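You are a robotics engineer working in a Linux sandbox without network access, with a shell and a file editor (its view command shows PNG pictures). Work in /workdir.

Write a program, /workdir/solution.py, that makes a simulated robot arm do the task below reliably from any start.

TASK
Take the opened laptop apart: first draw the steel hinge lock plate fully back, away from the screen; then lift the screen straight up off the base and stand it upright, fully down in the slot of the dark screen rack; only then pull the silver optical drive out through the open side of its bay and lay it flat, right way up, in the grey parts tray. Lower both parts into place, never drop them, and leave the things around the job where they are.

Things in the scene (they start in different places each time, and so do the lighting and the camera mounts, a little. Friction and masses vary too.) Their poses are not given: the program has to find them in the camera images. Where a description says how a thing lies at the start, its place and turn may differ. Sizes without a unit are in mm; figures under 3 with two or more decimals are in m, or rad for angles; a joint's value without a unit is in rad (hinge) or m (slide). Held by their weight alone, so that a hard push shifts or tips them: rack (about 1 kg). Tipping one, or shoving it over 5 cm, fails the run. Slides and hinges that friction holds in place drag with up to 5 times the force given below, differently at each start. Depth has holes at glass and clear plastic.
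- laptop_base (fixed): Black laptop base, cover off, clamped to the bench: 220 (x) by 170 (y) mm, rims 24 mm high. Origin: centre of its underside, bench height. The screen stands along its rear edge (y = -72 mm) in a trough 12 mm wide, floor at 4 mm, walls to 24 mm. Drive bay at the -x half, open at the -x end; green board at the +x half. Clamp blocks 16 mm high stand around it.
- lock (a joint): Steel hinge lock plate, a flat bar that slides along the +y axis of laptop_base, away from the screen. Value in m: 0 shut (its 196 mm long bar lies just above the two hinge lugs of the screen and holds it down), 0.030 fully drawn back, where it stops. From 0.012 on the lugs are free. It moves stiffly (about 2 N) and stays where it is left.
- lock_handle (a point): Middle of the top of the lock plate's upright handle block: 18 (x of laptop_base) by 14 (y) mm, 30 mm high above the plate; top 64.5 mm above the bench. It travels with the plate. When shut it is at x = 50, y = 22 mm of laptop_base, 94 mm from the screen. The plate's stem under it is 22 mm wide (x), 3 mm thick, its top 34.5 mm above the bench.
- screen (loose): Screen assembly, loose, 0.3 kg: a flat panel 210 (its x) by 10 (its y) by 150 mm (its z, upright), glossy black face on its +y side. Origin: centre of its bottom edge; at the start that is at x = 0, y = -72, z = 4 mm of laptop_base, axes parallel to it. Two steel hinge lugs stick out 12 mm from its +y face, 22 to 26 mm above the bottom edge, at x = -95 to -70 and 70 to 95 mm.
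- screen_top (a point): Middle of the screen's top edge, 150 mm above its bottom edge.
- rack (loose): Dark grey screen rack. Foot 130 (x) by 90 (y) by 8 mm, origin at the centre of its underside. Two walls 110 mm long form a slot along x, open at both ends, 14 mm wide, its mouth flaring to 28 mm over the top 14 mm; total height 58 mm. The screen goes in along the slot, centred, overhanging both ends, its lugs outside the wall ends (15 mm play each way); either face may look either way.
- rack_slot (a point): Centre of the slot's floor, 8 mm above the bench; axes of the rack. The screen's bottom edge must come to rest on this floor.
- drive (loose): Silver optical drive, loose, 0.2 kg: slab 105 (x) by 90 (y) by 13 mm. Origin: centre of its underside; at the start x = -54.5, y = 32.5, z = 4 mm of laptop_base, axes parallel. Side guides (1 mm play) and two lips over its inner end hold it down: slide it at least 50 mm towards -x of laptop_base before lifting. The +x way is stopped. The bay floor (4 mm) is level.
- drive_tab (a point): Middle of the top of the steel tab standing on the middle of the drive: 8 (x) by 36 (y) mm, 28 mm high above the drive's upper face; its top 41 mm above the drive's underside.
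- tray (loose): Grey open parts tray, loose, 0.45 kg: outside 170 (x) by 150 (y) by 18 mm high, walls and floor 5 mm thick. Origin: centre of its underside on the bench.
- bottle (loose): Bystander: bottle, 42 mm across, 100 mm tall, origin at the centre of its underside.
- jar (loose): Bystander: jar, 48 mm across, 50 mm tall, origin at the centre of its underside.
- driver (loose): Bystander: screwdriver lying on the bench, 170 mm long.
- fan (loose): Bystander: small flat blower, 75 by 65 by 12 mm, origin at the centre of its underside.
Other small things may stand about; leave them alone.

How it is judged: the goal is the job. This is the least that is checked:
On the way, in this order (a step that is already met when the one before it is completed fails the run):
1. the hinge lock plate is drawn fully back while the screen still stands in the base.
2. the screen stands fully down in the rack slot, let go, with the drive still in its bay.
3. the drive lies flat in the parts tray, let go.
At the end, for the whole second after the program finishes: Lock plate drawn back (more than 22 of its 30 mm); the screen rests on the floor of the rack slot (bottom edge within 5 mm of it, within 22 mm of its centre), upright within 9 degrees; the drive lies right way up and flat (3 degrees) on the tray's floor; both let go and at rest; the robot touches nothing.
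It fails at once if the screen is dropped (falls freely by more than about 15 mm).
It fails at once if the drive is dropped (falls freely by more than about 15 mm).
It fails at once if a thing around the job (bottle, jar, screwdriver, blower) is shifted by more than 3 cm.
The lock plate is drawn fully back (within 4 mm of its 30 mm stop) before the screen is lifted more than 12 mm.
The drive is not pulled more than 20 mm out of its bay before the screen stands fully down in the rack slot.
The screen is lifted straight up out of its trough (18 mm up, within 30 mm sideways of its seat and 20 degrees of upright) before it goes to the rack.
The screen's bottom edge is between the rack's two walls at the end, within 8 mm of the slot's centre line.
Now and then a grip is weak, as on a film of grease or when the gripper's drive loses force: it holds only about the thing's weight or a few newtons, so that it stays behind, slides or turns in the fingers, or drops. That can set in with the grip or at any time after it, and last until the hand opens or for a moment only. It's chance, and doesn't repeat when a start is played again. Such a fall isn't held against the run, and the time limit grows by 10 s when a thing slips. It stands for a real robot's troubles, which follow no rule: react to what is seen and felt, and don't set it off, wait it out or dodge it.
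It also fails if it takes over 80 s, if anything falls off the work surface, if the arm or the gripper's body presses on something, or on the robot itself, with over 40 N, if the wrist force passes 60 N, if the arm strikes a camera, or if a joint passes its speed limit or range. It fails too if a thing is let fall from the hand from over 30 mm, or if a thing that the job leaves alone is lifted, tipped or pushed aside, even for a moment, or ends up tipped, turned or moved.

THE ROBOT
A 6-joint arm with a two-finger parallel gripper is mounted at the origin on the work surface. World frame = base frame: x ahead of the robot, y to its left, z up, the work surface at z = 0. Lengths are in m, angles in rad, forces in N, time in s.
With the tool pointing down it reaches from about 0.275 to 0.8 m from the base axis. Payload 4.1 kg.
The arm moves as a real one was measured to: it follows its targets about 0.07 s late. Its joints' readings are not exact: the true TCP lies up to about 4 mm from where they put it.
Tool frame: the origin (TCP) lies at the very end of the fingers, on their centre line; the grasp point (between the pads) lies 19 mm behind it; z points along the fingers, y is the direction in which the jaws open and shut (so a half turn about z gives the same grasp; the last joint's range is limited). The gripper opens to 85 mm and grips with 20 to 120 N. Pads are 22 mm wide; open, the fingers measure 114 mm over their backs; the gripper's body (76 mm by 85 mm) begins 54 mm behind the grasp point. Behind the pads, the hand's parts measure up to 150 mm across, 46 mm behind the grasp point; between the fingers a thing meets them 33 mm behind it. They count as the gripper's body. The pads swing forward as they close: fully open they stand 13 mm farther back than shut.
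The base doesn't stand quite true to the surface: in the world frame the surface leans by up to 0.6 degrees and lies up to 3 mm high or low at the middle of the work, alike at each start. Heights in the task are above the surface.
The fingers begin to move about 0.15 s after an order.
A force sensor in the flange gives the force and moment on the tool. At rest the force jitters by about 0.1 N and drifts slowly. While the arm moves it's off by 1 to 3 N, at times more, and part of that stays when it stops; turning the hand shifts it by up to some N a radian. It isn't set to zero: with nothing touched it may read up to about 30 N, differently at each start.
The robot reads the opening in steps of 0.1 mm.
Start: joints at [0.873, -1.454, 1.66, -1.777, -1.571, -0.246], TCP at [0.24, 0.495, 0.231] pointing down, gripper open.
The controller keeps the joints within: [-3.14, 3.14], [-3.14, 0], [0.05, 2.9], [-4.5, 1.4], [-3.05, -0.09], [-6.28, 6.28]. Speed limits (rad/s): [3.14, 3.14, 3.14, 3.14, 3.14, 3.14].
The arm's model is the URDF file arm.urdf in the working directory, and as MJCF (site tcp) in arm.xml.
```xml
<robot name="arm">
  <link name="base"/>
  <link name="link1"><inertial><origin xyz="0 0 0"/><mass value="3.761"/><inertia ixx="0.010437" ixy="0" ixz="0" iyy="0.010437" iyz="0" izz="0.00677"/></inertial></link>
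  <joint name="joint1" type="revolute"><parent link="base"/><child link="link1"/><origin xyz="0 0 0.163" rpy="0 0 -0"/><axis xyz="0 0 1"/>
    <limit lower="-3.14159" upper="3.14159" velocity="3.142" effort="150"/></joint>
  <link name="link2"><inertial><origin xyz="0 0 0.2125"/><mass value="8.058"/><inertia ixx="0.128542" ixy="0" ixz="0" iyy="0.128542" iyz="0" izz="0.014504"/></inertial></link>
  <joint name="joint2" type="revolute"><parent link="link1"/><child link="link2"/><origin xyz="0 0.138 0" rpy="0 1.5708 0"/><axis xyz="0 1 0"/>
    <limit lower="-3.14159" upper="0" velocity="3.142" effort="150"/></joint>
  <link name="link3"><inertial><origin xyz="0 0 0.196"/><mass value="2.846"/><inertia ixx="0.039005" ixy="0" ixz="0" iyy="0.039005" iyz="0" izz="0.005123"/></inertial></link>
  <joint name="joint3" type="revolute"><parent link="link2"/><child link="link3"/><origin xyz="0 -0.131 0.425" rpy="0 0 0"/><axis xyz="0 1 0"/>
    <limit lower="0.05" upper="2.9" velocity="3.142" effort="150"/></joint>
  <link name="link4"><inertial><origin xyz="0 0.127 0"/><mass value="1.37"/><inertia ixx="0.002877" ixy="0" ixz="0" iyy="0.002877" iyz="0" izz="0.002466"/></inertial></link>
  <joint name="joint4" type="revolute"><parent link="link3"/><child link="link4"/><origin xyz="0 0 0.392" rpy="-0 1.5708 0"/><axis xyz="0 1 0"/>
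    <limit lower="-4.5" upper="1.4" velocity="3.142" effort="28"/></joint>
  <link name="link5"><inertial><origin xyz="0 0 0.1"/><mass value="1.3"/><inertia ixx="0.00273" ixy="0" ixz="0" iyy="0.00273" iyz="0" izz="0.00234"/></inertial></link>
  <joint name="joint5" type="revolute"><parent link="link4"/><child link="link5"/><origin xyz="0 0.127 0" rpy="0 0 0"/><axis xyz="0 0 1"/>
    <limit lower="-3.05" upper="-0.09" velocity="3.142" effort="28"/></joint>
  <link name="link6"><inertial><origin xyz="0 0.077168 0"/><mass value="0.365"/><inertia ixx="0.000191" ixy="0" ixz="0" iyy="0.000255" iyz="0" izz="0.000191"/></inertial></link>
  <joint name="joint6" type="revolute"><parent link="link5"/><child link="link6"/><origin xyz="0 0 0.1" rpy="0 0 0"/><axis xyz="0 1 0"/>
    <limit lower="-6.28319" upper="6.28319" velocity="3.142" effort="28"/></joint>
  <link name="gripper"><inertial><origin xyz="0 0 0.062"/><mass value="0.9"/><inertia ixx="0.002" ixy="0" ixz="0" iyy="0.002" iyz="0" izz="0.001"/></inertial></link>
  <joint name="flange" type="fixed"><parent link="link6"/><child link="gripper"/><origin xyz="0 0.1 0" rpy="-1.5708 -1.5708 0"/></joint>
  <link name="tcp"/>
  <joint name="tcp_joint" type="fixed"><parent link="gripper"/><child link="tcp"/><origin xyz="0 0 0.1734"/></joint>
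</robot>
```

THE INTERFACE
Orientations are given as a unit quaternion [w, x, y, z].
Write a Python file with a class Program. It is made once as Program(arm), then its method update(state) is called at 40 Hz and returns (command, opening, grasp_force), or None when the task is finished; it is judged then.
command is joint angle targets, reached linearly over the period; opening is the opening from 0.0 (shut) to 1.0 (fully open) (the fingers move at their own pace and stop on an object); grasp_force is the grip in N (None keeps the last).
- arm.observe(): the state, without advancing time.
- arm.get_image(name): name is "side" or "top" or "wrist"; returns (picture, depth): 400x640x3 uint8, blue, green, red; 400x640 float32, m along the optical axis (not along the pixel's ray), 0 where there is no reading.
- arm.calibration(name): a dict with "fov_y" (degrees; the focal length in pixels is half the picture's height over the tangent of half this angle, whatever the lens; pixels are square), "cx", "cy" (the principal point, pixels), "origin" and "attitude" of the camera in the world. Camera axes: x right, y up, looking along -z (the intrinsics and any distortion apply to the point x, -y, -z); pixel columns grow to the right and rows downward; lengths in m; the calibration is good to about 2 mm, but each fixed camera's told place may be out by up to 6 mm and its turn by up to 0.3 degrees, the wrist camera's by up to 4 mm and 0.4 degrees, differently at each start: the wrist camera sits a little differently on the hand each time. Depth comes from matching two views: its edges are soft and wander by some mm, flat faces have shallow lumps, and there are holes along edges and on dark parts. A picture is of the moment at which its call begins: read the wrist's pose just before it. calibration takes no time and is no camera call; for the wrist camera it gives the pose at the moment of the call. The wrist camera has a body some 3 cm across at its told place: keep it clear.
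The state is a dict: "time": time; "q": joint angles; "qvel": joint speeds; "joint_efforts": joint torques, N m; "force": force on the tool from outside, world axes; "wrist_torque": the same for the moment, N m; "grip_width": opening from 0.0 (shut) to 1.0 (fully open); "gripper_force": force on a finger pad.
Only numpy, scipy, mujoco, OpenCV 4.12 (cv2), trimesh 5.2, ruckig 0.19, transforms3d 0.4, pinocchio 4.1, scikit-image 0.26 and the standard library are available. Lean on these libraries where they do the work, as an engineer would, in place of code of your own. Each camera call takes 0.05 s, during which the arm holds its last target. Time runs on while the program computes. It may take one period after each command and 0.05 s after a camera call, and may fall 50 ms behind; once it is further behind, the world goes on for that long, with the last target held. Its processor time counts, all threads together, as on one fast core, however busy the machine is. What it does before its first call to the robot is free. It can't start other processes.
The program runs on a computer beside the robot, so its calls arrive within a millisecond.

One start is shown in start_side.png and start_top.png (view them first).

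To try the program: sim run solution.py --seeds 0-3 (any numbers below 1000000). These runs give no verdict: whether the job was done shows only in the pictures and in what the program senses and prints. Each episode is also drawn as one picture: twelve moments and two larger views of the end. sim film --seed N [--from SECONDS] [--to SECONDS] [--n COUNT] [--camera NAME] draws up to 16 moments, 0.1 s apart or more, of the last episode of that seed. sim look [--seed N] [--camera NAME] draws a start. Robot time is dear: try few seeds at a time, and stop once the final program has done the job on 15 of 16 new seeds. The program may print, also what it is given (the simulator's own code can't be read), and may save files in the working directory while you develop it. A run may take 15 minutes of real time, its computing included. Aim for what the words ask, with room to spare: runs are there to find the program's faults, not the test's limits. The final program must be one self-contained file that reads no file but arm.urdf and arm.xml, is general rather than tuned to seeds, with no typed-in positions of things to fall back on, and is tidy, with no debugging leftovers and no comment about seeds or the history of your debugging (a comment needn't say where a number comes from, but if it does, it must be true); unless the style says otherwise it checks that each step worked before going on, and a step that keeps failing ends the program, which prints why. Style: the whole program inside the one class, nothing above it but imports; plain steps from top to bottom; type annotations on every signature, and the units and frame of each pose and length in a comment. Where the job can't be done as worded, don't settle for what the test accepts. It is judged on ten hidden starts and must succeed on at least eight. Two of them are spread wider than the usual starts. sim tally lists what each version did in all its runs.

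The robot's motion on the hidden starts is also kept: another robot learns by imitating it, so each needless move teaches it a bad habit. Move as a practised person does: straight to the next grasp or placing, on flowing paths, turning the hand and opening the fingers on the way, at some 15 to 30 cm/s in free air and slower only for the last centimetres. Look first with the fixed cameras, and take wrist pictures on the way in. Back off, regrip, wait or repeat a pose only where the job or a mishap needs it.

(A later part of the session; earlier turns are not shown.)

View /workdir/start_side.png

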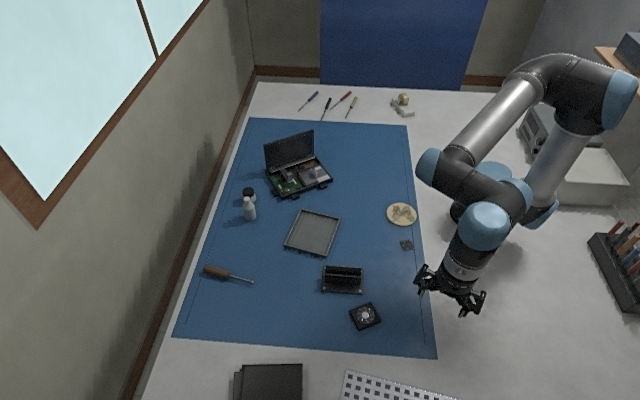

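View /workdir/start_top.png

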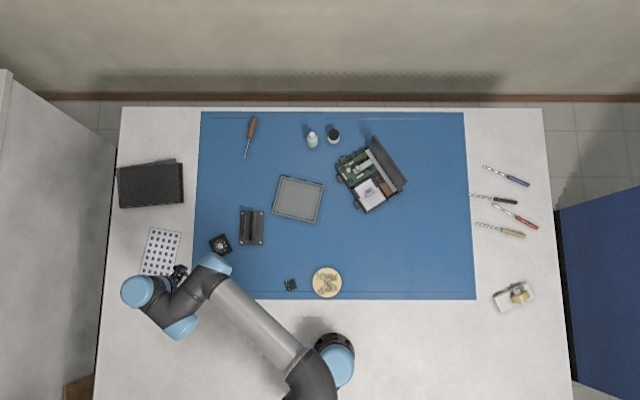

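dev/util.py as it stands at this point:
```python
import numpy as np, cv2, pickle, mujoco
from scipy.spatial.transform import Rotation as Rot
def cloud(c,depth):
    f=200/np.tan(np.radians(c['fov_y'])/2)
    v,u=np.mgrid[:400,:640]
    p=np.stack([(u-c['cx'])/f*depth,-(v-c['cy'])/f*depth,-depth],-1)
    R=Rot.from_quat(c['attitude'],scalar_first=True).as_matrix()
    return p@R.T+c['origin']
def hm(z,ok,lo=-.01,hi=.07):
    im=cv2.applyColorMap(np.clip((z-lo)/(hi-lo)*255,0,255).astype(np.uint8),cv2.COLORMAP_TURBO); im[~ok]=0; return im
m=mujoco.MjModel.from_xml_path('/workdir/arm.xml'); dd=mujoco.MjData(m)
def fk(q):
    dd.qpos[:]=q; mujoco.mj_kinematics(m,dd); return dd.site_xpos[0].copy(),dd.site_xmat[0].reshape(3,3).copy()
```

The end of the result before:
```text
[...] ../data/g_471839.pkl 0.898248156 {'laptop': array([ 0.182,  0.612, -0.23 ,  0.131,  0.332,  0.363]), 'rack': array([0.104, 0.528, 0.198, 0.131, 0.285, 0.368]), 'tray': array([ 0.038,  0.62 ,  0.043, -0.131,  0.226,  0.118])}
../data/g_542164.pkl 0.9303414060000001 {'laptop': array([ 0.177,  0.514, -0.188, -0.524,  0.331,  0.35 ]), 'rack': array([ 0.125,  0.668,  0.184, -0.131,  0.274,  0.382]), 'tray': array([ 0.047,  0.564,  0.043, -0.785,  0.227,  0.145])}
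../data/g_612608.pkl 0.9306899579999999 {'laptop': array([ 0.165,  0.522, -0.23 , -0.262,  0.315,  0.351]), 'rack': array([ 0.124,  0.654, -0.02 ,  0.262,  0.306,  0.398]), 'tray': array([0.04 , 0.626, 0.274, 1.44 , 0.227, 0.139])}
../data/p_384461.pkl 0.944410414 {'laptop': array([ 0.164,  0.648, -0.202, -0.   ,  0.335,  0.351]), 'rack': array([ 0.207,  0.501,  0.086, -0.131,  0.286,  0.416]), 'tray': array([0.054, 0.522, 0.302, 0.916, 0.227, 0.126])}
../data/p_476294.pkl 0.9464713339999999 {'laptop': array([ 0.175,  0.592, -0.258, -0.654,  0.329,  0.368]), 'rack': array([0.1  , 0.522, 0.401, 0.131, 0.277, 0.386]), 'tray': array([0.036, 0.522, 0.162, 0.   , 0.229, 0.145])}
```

```bash
cd /workdir; mv data/p_384461.pkl data/g_384461.pkl; mv data/p_476294.pkl data/g_476294.pkl; sim run dev/probe.py --seeds 6-7; cd dev; cat > v3.py <<'E'
from util import *
import sys,glob
d=pickle.load(open(sorted(glob.glob('../data/p_*'))[0],'rb'))
for name,idx in(('m',(1,2,3,4)),('m2',(5,6,7,8))):
  rows=[]
  for i in idx:
    c,im,dep,st=d['w'][i]; P=cloud(c,dep); rows.append(np.hstack([im,hm(P[...,2],dep>0,-.005,.16 if i==7 else .075)]))
  cv2.imwrite(f'../{name}.png',np.vstack(rows))
E
python v3.py
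```

View /workdir/m.png

View /workdir/m2.png

```text
seed 6: ran (16.28 s, 0.86 s of it while the program computed)
  peaks (forces smoothed over 0.04 s; joint_speed as a share of its limit): {'wrist_N': 11.29, 'joint_speed': 0.58}
  printed:
    {'laptop': (np.float32(0.2006414), np.float64(0.5635), np.float64(-0.23650000000000004), np.float64(-3.552713678800501e-15)), 'rack': (np.float32(0.09532809), np.float64(0.47250000000000003), np.float64(0.3514999999999999), np.float64(0.13089969389957568)), 'tray': (np.float32(0.044904053), np.float64(0.6125), np.float64(0.1835), np.float64(0.5235987755983))}
seed 7: ran (16.42 s, 0.95 s of it while the program computed)
  peaks (forces smoothed over 0.04 s; joint_speed as a share of its limit): {'wrist_N': 5.48, 'joint_speed': 0.59}
  printed:
    {'laptop': (np.float32(0.1904636), np.float64(0.5915), np.float64(-0.1875), np.float64(0.130899693899571)), 'rack': (np.float32(0.1670959), np.float64(0.5215), np.float64(0.09949999999999992), np.float64(0.13089969389957568)), 'tray': (np.float32(0.040794134), np.float64(0.6265000000000001), np.float64(0.3514999999999999), np.float64(0.9162978572970246))}
seed 6 drawn, picture: /workdir/pics/film_8_6.png
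seed 7 drawn, picture: /workdir/pics/film_8_7.png
2 run
```

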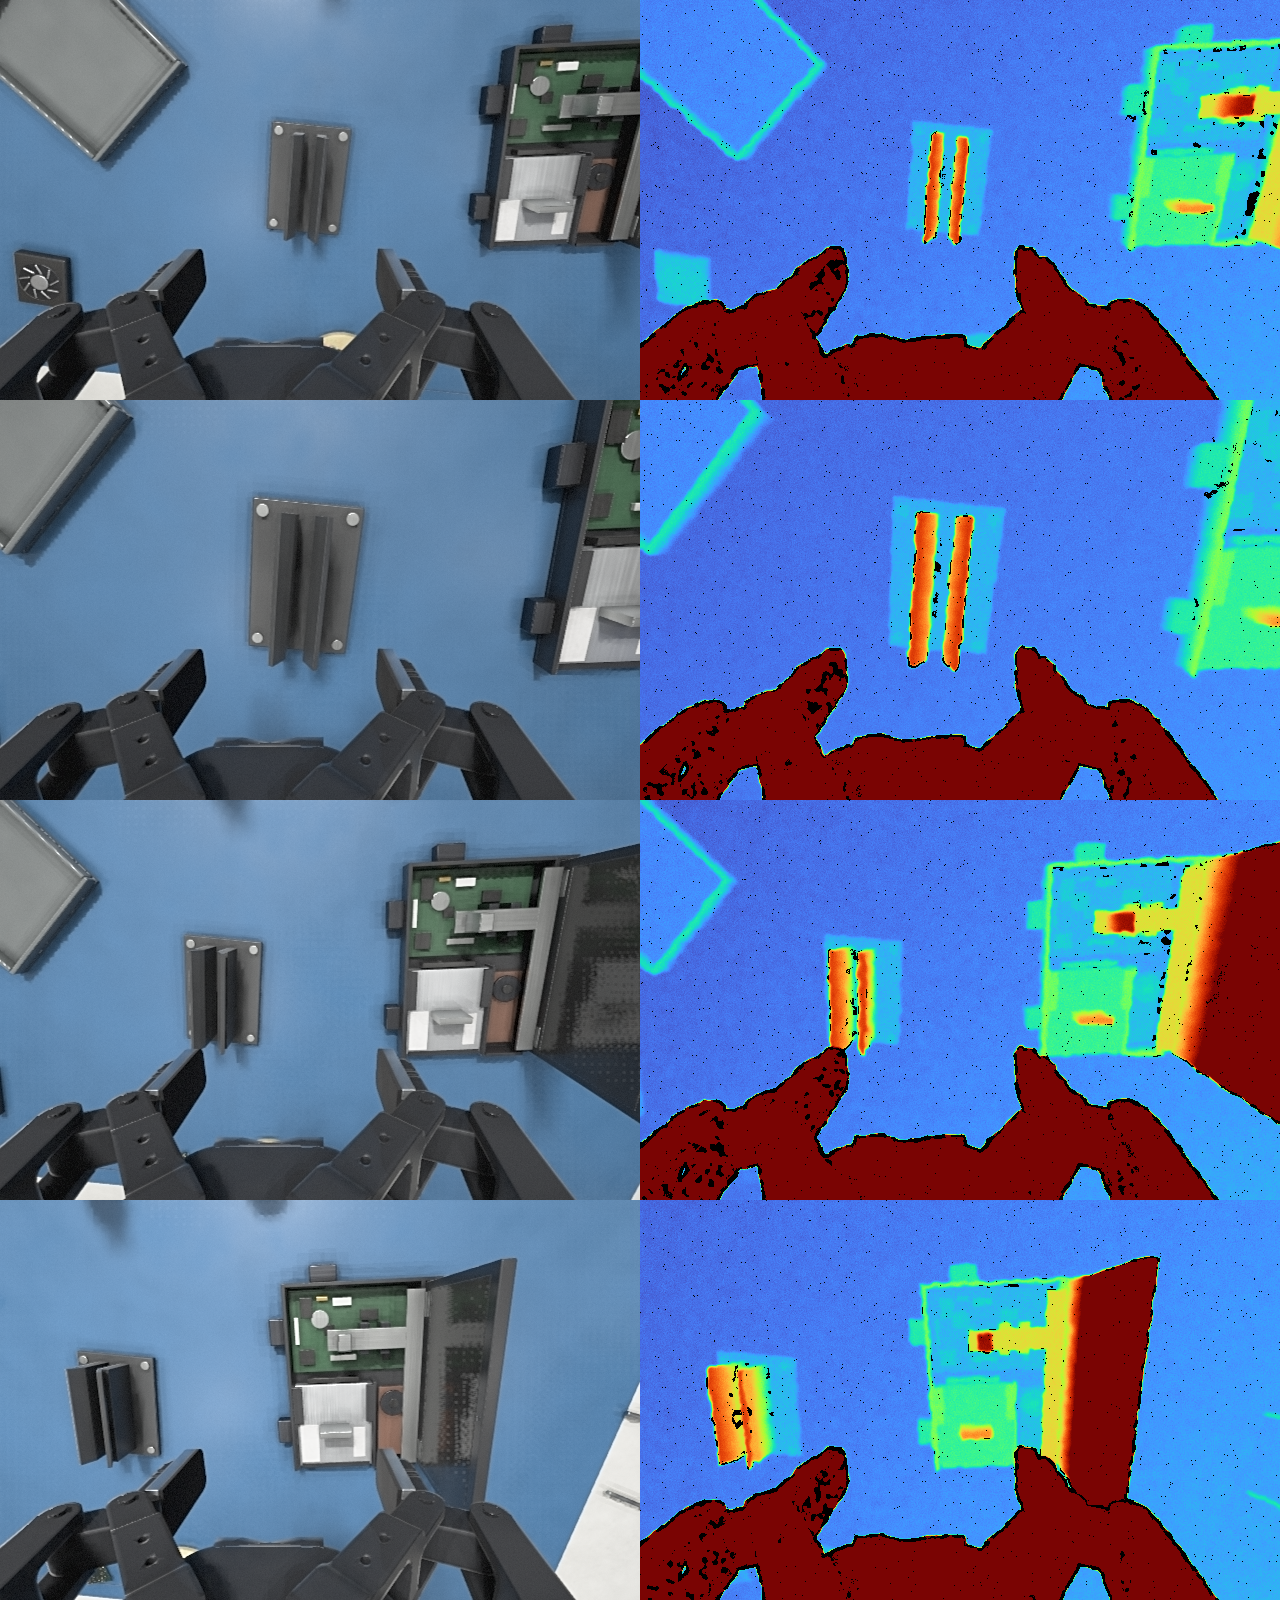

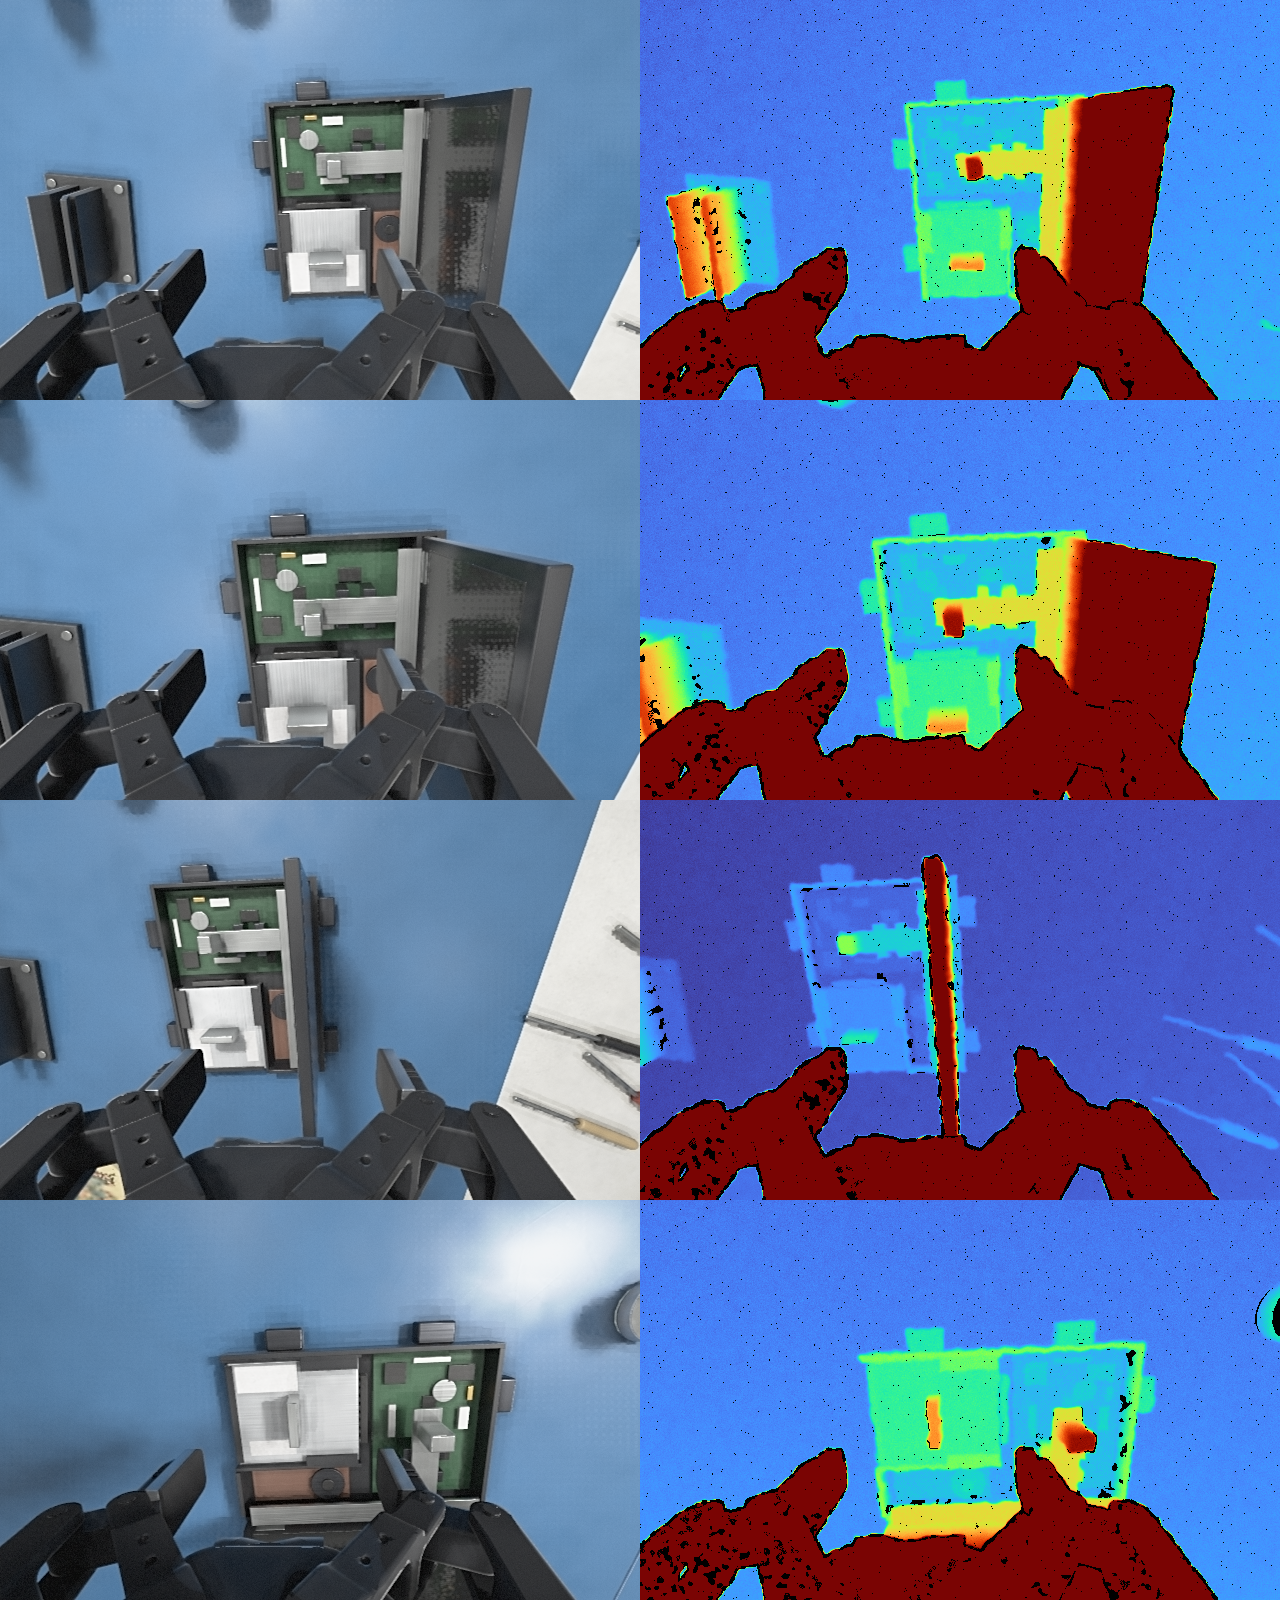

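```bash
cd /workdir/dev; python -c "import matplotlib" ; cat > v4.py <<'E'
from util import *
import sys,glob
def scat(xy,x0,x1,y0,y1,sc,im=None,col=(0,0,0)):
    if im is None:
        im=np.full((int((y1-y0)*sc),int((x1-x0)*sc),3),255,np.uint8)
        for x in np.arange(np.ceil(x0/10)*10,x1,10): cv2.line(im,(int((x-x0)*sc),0),(int((x-x0)*sc),9999),(225,225,225) if x else (150,150,255))
        for y in np.arange(np.ceil(y0/10)*10,y1,10): cv2.line(im,(0,int((y1-y)*sc)),(9999,int((y1-y)*sc)),(225,225,225) if y else (150,150,255))
    u=((xy[:,0]*1e3-x0)*sc).astype(int); v=((y1-xy[:,1]*1e3)*sc).astype(int); k=(u>=0)&(v>=0)&(u<im.shape[1])&(v<im.shape[0]); im[v[k],u[k]]=col; return im
if __name__=='__main__':
  rows=[]
  for f in sorted(glob.glob('../data/p_*'))+sorted(glob.glob('../data/g_*'))[:2]:
    d=pickle.load(open(f,'rb'))
    c,im,dep,st=d['w'][1] if 'log' in d else d['wrist']+(d['st'],)
    p,R=fk(st['q']); P=(cloud(c,dep)[dep>0]-p)@R
    k=P[:,2]>-.045; Q=P[k&(P[:,2]<.02)]
    rows.append(np.hstack([scat(Q[:,[1,0]],-70,70,-25,25,5.5),scat(Q[:,[1,2]],-70,70,-45,5,5.5)]))
  cv2.imwrite('../m.png',np.vstack(rows))
  d=pickle.load(open(sorted(glob.glob('../data/p_*'))[0],'rb'))
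  L=d['log']
  for s in L[::8]:
    if 'cmd' in s: print('%.2f'%s['time'],np.round(s['force']-L[0]['force'],1),np.round(s['wrist_torque']-L[0]['wrist_torque'],2),np.round((fk(s['q'])[0]-s['cmd'][:3])*1e3,1),round(s['grip_width'],3))
  print([round(s['grip_width'],3) for s in L[-32:]])
  tt=d['w'][3][3]['time']
  for s in L:
    if abs(s['time']-tt)<.3: print(round(s['time'],3),np.round(s['qvel'][0],3),np.round(s['force']-L[0]['force'],1))
E
python v4.py
```

View /workdir/m.png

```text
0.00 [0. 0. 0.] [0. 0. 0.] [0. 0. 0.] 1.0
1.30 [-0.3  0.4  0.4] [0.03 0.02 0.02] [-1.   1.4  0.1] 1.0
1.50 [-0.7  1.3  0.6] [0.05 0.04 0.  ] [-4.2  5.9  0.4] 1.0
1.70 [ 0.2 -0.3  0.2] [0.04 0.04 0.  ] [-8.4 11.8  0.9] 1.0
1.90 [ 1.3  1.  -1.1] [ 0.05  0.03 -0.02] [-12.5  17.6   1.4] 1.0
2.10 [-1.1 -0.4 -0.7] [ 0.01  0.03 -0.02] [-15.7  22.1   1.8] 1.0
2.30 [ 0.2 -0.5 -0.8] [-0.02 -0.   -0.08] [-17.3  24.5   2. ] 1.0
2.50 [ 2.  -0.5 -0.2] [-0.04 -0.   -0.09] [-17.3  24.5   2. ] 1.0
2.70 [ 2.  -0.9  2. ] [-0.06 -0.04 -0.13] [-15.5  22.    1.8] 1.0
2.90 [-1.1 -2.  -1.1] [-0.08 -0.06 -0.14] [-12.3  17.4   1.4] 1.0
3.10 [ 0.4 -2.9 -1.8] [-0.11 -0.04 -0.14] [-8.2 11.5  0.9] 1.0
3.30 [ 0.2 -2.9  0.7] [-0.09 -0.06 -0.16] [-4.   5.6  0.4] 1.0
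3.50 [-0.1 -2.5  0.4] [-0.1  -0.04 -0.16] [-0.9  1.2  0. ] 1.0
3.70 [-1.2 -1.8 -0.2] [-0.06  0.   -0.15] [-0. -0. -0.] 1.0
3.95 [-0.8 -2.   0.5] [-0.06 -0.02 -0.16] [0.5 0.  2.2] 1.0
4.15 [-1.2 -3.6  1.1] [-0.07 -0.02 -0.17] [ 2.4  0.3 10.2] 1.0
4.35 [ 0.  -2.3  0.9] [-0.06 -0.03 -0.17] [ 3.2  0.4 14.1] 1.0
4.55 [ 0.3 -1.9  0.3] [-0.05 -0.02 -0.17] [2.1 0.3 9.7] 1.0
4.75 [-0.2 -2.1 -0.1] [-0.06  0.   -0.16] [0.2 0.  1.7] 1.0
4.95 [ 0.2 -2.1  1.2] [-0.05 -0.04 -0.17] [-0.   0.  -0.1] 1.0
5.20 [-0.6 -2.4 -0.6] [-0.07  0.02 -0.15] [-1.7 -0.1 -7.1] 1.0
5.40 [ 0.4 -2.5 -1.8] [-0.08  0.01 -0.18] [ -3.9  -0.5 -17.2] 1.0
5.60 [ 0.1 -2.5 -1.2] [-0.08 -0.02 -0.17] [ -2.7  -0.4 -12.6] 1.0
5.80 [-0.4 -1.7  0.4] [-0.05 -0.03 -0.17] [-0.  -0.  -0.9] 1.0
6.00 [-0.  -1.7 -0.5] [-0.05 -0.01 -0.16] [-0.1  0.5  0. ] 1.0
6.20 [-0.3 -0.7 -0.1] [-0.01 -0.01 -0.16] [-0.8  3.  -0.1] 1.0
6.40 [-0.  -1.4  0.3] [-0.    0.01 -0.16] [-1.8  6.4 -0.3] 1.0
6.60 [ 0.3 -2.4  1.3] [-0.02 -0.02 -0.16] [-2.7  9.8 -0.4] 1.0
6.80 [-0.6 -2.9  0.8] [-0.04 -0.   -0.17] [-3.4 12.5 -0.5] 1.0
7.00 [-0.2 -1.6 -0.1] [-0.03 -0.02 -0.16] [-3.8 14.  -0.7] 1.0
7.25 [-0.1 -3.2  0.5] [-0.16 -0.05 -0.17] [-3.9 14.5 -0.6] 1.0
7.45 [-0.2 -2.  -0.6] [-0.06 -0.03 -0.15] [-3.4 12.3 -0.5] 1.0
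7.65 [ 1.1 -1.1 -0.8] [-0.08 -0.04 -0.16] [-2.6  9.6 -0.4] 1.0
7.85 [ 0.7 -1.6 -0.6] [-0.09 -0.03 -0.16] [-1.7  6.2 -0.2] 1.0
8.05 [ 0.1 -2.3  0. ] [-0.1  -0.02 -0.17] [-0.8  2.8 -0.2] 1.0
8.25 [-0.3 -2.9 -0.9] [-0.1  -0.02 -0.16] [-0.1  0.5 -0. ] 1.0
8.45 [ 0.  -2.7 -0.3] [-0.08 -0.   -0.17] [ 0. -0. -0.] 1.0
8.70 [-0.1 -2.6 -0. ] [-0.07  0.02 -0.16] [-1.7  0.8  3.1] 1.0
8.90 [-0.5 -2.3  0.8] [-0.06  0.03 -0.17] [-6.3  2.8 11.2] 1.0
9.15 [-0.6 -0.2  7.5] [ 0.15  0.21 -0.15] [-10.    4.4  17.3] 1.0
9.35 [ 0.2 -2.3 -0.8] [-0.08 -0.06 -0.16] [-4.1  1.8  6.4] 1.0
9.55 [-0.3 -1.2  0.4] [-0.06 -0.03 -0.16] [-0.3  0.1 -0. ] 1.0
9.75 [-0.6 -1.4  0.8] [-0.05 -0.01 -0.15] [ 0.   0.  -0.1] 1.0
10.00 [ 1.4 -1.  -0.9] [-0.04 -0.11 -0.17] [  6.2   0.9 -12.1] 1.0
10.20 [-0.3 -2.4 -2. ] [-0.08 -0.02 -0.18] [  9.5   1.3 -17.5] 1.0
10.40 [-1.5 -3.4  1.6] [-0.07  0.07 -0.16] [ 4.6  0.5 -7.7] 1.0
10.60 [ 0.  -2.  -0.3] [-0.07  0.01 -0.17] [0.  0.6 0.4] 1.0
10.80 [-1.5 -0.4  0.2] [ 0.1   0.   -0.16] [-1.6 13.3  1.4] 1.0
11.00 [ 2.   0.1 -0.4] [-0.02 -0.03 -0.17] [-2.5 19.5  2.1] 1.0
11.20 [-1.2 -2.6  1. ] [-0.21 -0.04 -0.16] [-1.2  8.8  0.8] 1.0
11.40 [ 0.9 -2.9 -0.4] [-0.12 -0.04 -0.19] [-0.1 -0.1 -0.2] 1.0
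11.65 [ 1.3 -3.1 -0.4] [-0.1  -0.05 -0.19] [ 0.2 -0.3 -0. ] 1.0
11.85 [ 0.4 -2.  -0.9] [-0.1  -0.06 -0.16] [ 2.2 -3.3 -0.4] 1.0
12.05 [-0.7 -1.2  0.1] [-0.09 -0.04 -0.13] [ 5.  -7.4 -0.8] 1.0
12.25 [ 1.5 -1.6  0.9] [-0.06 -0.04 -0.09] [  6.8 -10.   -1.1] 1.0
12.45 [-0.6 -1.6  1.6] [-0.02  0.02  0.01] [ 6.8 -9.9 -1. ] 1.0
12.65 [-0.6  2.2 -0.2] [0.04 0.04 0.05] [ 4.9 -7.2 -0.7] 1.0
12.85 [-1.   1.7 -1.1] [0.03 0.03 0.1 ] [ 2.2 -3.1 -0.2] 1.0
13.05 [-1.2  0.9  0. ] [0.02 0.06 0.12] [ 0.1 -0.2  0.1] 1.0
13.25 [-0.7  1.1  0.7] [-0.01  0.03  0.12] [ 0.1 -0.   4.4] 1.0
13.45 [0.  0.6 1.5] [0.01 0.04 0.11] [ 0.2 -0.1 13.2] 1.0
13.65 [-2.1 -0.7 -0.4] [0.   0.05 0.12] [ 0.1 -0.  15.3] 1.0
13.85 [-0.8  0.8 -1. ] [-0.01  0.03  0.12] [-0.1  0.1  8.5] 1.0
14.05 [-0.4  0.6 -0.7] [-0.    0.02  0.1 ] [-0.1  0.1  0.5] 1.0
14.25 [-0.8  0.5  0. ] [-0.02  0.03  0.11] [-0. -0. -0.] 1.0
14.50 [-1.   0.3 -0.2] [-0.    0.03  0.12] [ 0. -0.  0.] 0.973
14.70 [-1.   0.4 -0.2] [-0.01  0.04  0.11] [ 0. -0.  0.] 0.648
14.90 [-0.9  0.5 -0.1] [-0.02  0.03  0.13] [ 0. -0. -0.] 0.4
[1.0, 1.0, 1.0, 1.0, 1.0, 1.0, 1.0, 1.0, 0.973, 0.935, 0.896, 0.857, 0.817, 0.776, 0.734, 0.691, 0.648, 0.605, 0.56, 0.514, 0.47, 0.424, 0.404, 0.401, 0.4, 0.4, 0.4, 0.4, 0.4, 0.4, 0.4, 0.4]
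6.775 -0.252 [-0.3 -2.7  0.3]
6.8 -0.26 [-0.6 -2.9  0.8]
6.825 -0.263 [-0.4 -2.6  0.1]
6.85 -0.27 [ 0.2 -2.7  0.4]
6.875 -0.272 [ 0.  -2.7 -0.1]
6.9 -0.275 [-0.2 -1.2 -0.1]
6.925 -0.28 [-0.9 -2.7  0.3]
6.95 -0.282 [-1.2 -1.9  0.4]
6.975 -0.286 [-1.1 -2.   1.9]
7.0 -0.285 [-0.2 -1.6 -0.1]
7.025 -0.286 [-0.7 -1.1  0.6]
7.05 -0.287 [-1.7 -1.3  0.9]
7.075 -0.285 [-0.5 -2.1  0.5]
7.15 -0.131 [-2.   0.7 -0.1]
7.175 -0.361 [-2.   4.6  1.1]
7.2 -0.382 [-0.5 -3.4  0.8]
7.225 -0.339 [-0.4 -3.8  1.8]
7.25 -0.303 [-0.1 -3.2  0.5]
7.275 -0.284 [ 1.4 -1.9  1.5]
7.3 -0.272 [ 0.8 -1.9  1.6]
7.325 -0.261 [ 0.2 -0.5 -0.4]
7.35 -0.257 [ 1.5 -0.8 -0.2]
7.375 -0.251 [-1.1 -1.5  1.1]
Traceback (most recent call last):
  File "<string>", line 1, in <module>
    import matplotlib
ModuleNotFoundError: No module named 'matplotlib'
```

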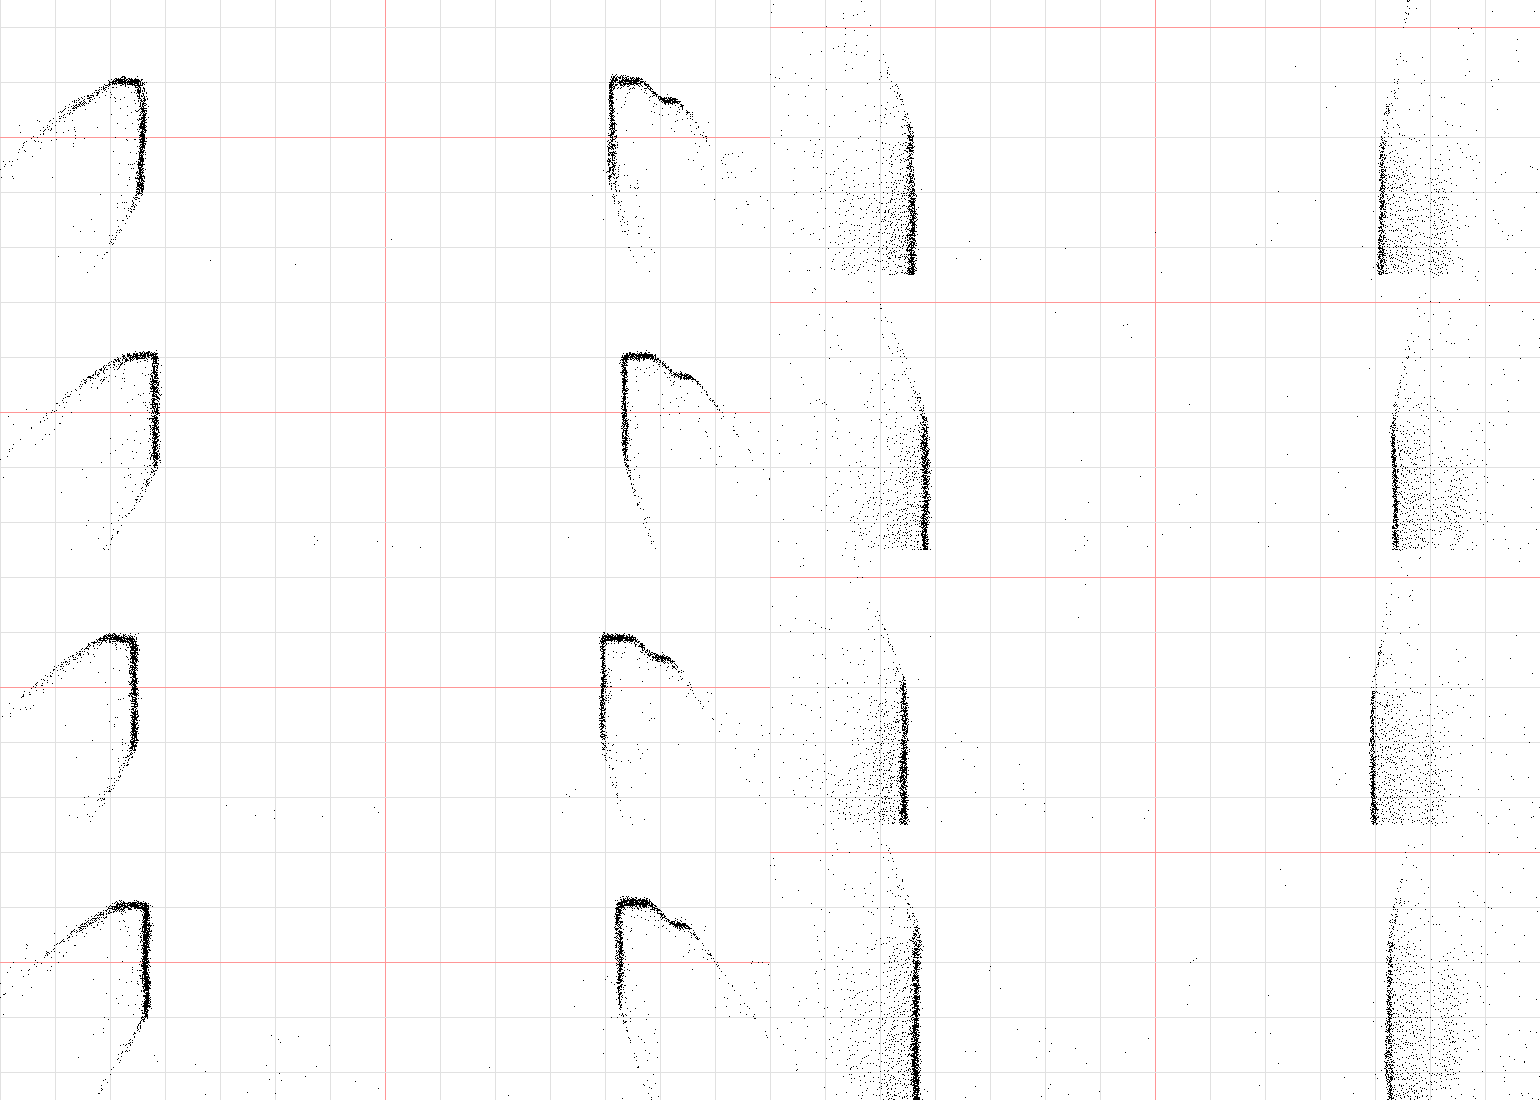

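```bash
cd /workdir/dev; cat > v5.py <<'E'
from v4 import *
d=pickle.load(open(sorted(glob.glob('../data/p_*'))[0],'rb'))
def loc(i,k,pose=None):
    c,im,dep,st=d['w'][i]; P=cloud(c,dep)[dep>0]; p,R=fk(st['q']); 
    P=P[(np.linalg.norm(P-p,axis=1)<.4)&(P[:,2]<.17)&((P[:,2]<p[2]-.005)|(np.abs((P-p)@R)[:,0]>.04))]
    A=np.c_[P[:,:2],np.ones(len(P))]; w=np.abs(P[:,2])<.012
    for tol in(.004,.002,.0015):
        co=np.linalg.lstsq(A[w],P[w,2],rcond=None)[0]; h=P[:,2]-A@co; w=np.abs(h)<tol
    print(i,co,h[w].std())
    n=np.r_[-co[:2],1]; 
    _,X,Y,a=d['o'][k]
    if pose: X+=pose[0];Y+=pose[1];a+=pose[2]
    R=Rot.from_rotvec(np.cross([0,0,1],n)).as_matrix()@Rot.from_euler('z',a).as_matrix()
    return (P-[X,Y,co@[X,Y,1]])@R
rows=[]
for i in (1,2,3):
    Q=loc(i,'rack',(0,0,-.06)); k=(np.abs(Q[:,0])<.045)
    rows.append(np.hstack([scat(Q[k][:,1:],-60,60,-5,65,4),scat(Q[(Q[:,2]>.04)][:,:2],-80,80,-35,35,4),scat(Q[np.abs(Q[:,1])<.03][:,[0,2]],-80,80,-5,65,4)]))
cv2.imwrite('../m.png',np.vstack(rows))
rows=[]
for i in (4,6,8):
    Q=loc(i,'laptop',(0,0,0)); 
    im=np.zeros((600,700,3),np.uint8); u=(Q[:,0]*2800+350).astype(int); v=(300-Q[:,1]*2800).astype(int); k=(u>=0)&(u<699)&(v>=0)&(v<599); o=np.argsort(Q[k,2])
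    col=hm(Q[k,2][o][:,None],np.ones((k.sum(),1),bool),-.003,.07)[:,0]
    for a in(0,1):
      for b in (0,1): im[v[k][o]+a,u[k][o]+b]=col
    s=scat(Q[np.abs(Q[:,0]-.05)<.01][:,1:],-110,110,-10,162,3.5)[:600]
    s=scat(Q[np.abs(Q[:,0]+.054)<.01][:,1:],-110,110,-10,162,3.5,s,(0,0,255))
    rows.append(np.hstack([im,s]))
cv2.imwrite('../m2.png',np.vstack(rows))
E
python v5.py
```

View /workdir/m.png

View /workdir/m2.png

```text
1 [-0.00459239 -0.00622128  0.01016129] 0.0006884164959061449
2 [-0.00565788 -0.00750382  0.01042271] 0.0006317906924849659
3 [-0.00582941 -0.00782589  0.01076563] 0.0006807055581240624
4 [-0.00556278 -0.00853377  0.01066472] 0.0006824050838198141
6 [-0.00556914 -0.00858272  0.01073089] 0.0006439475149421073
8 [ 0.0011946  -0.01161226  0.00600929] 0.0006356185528027407
```

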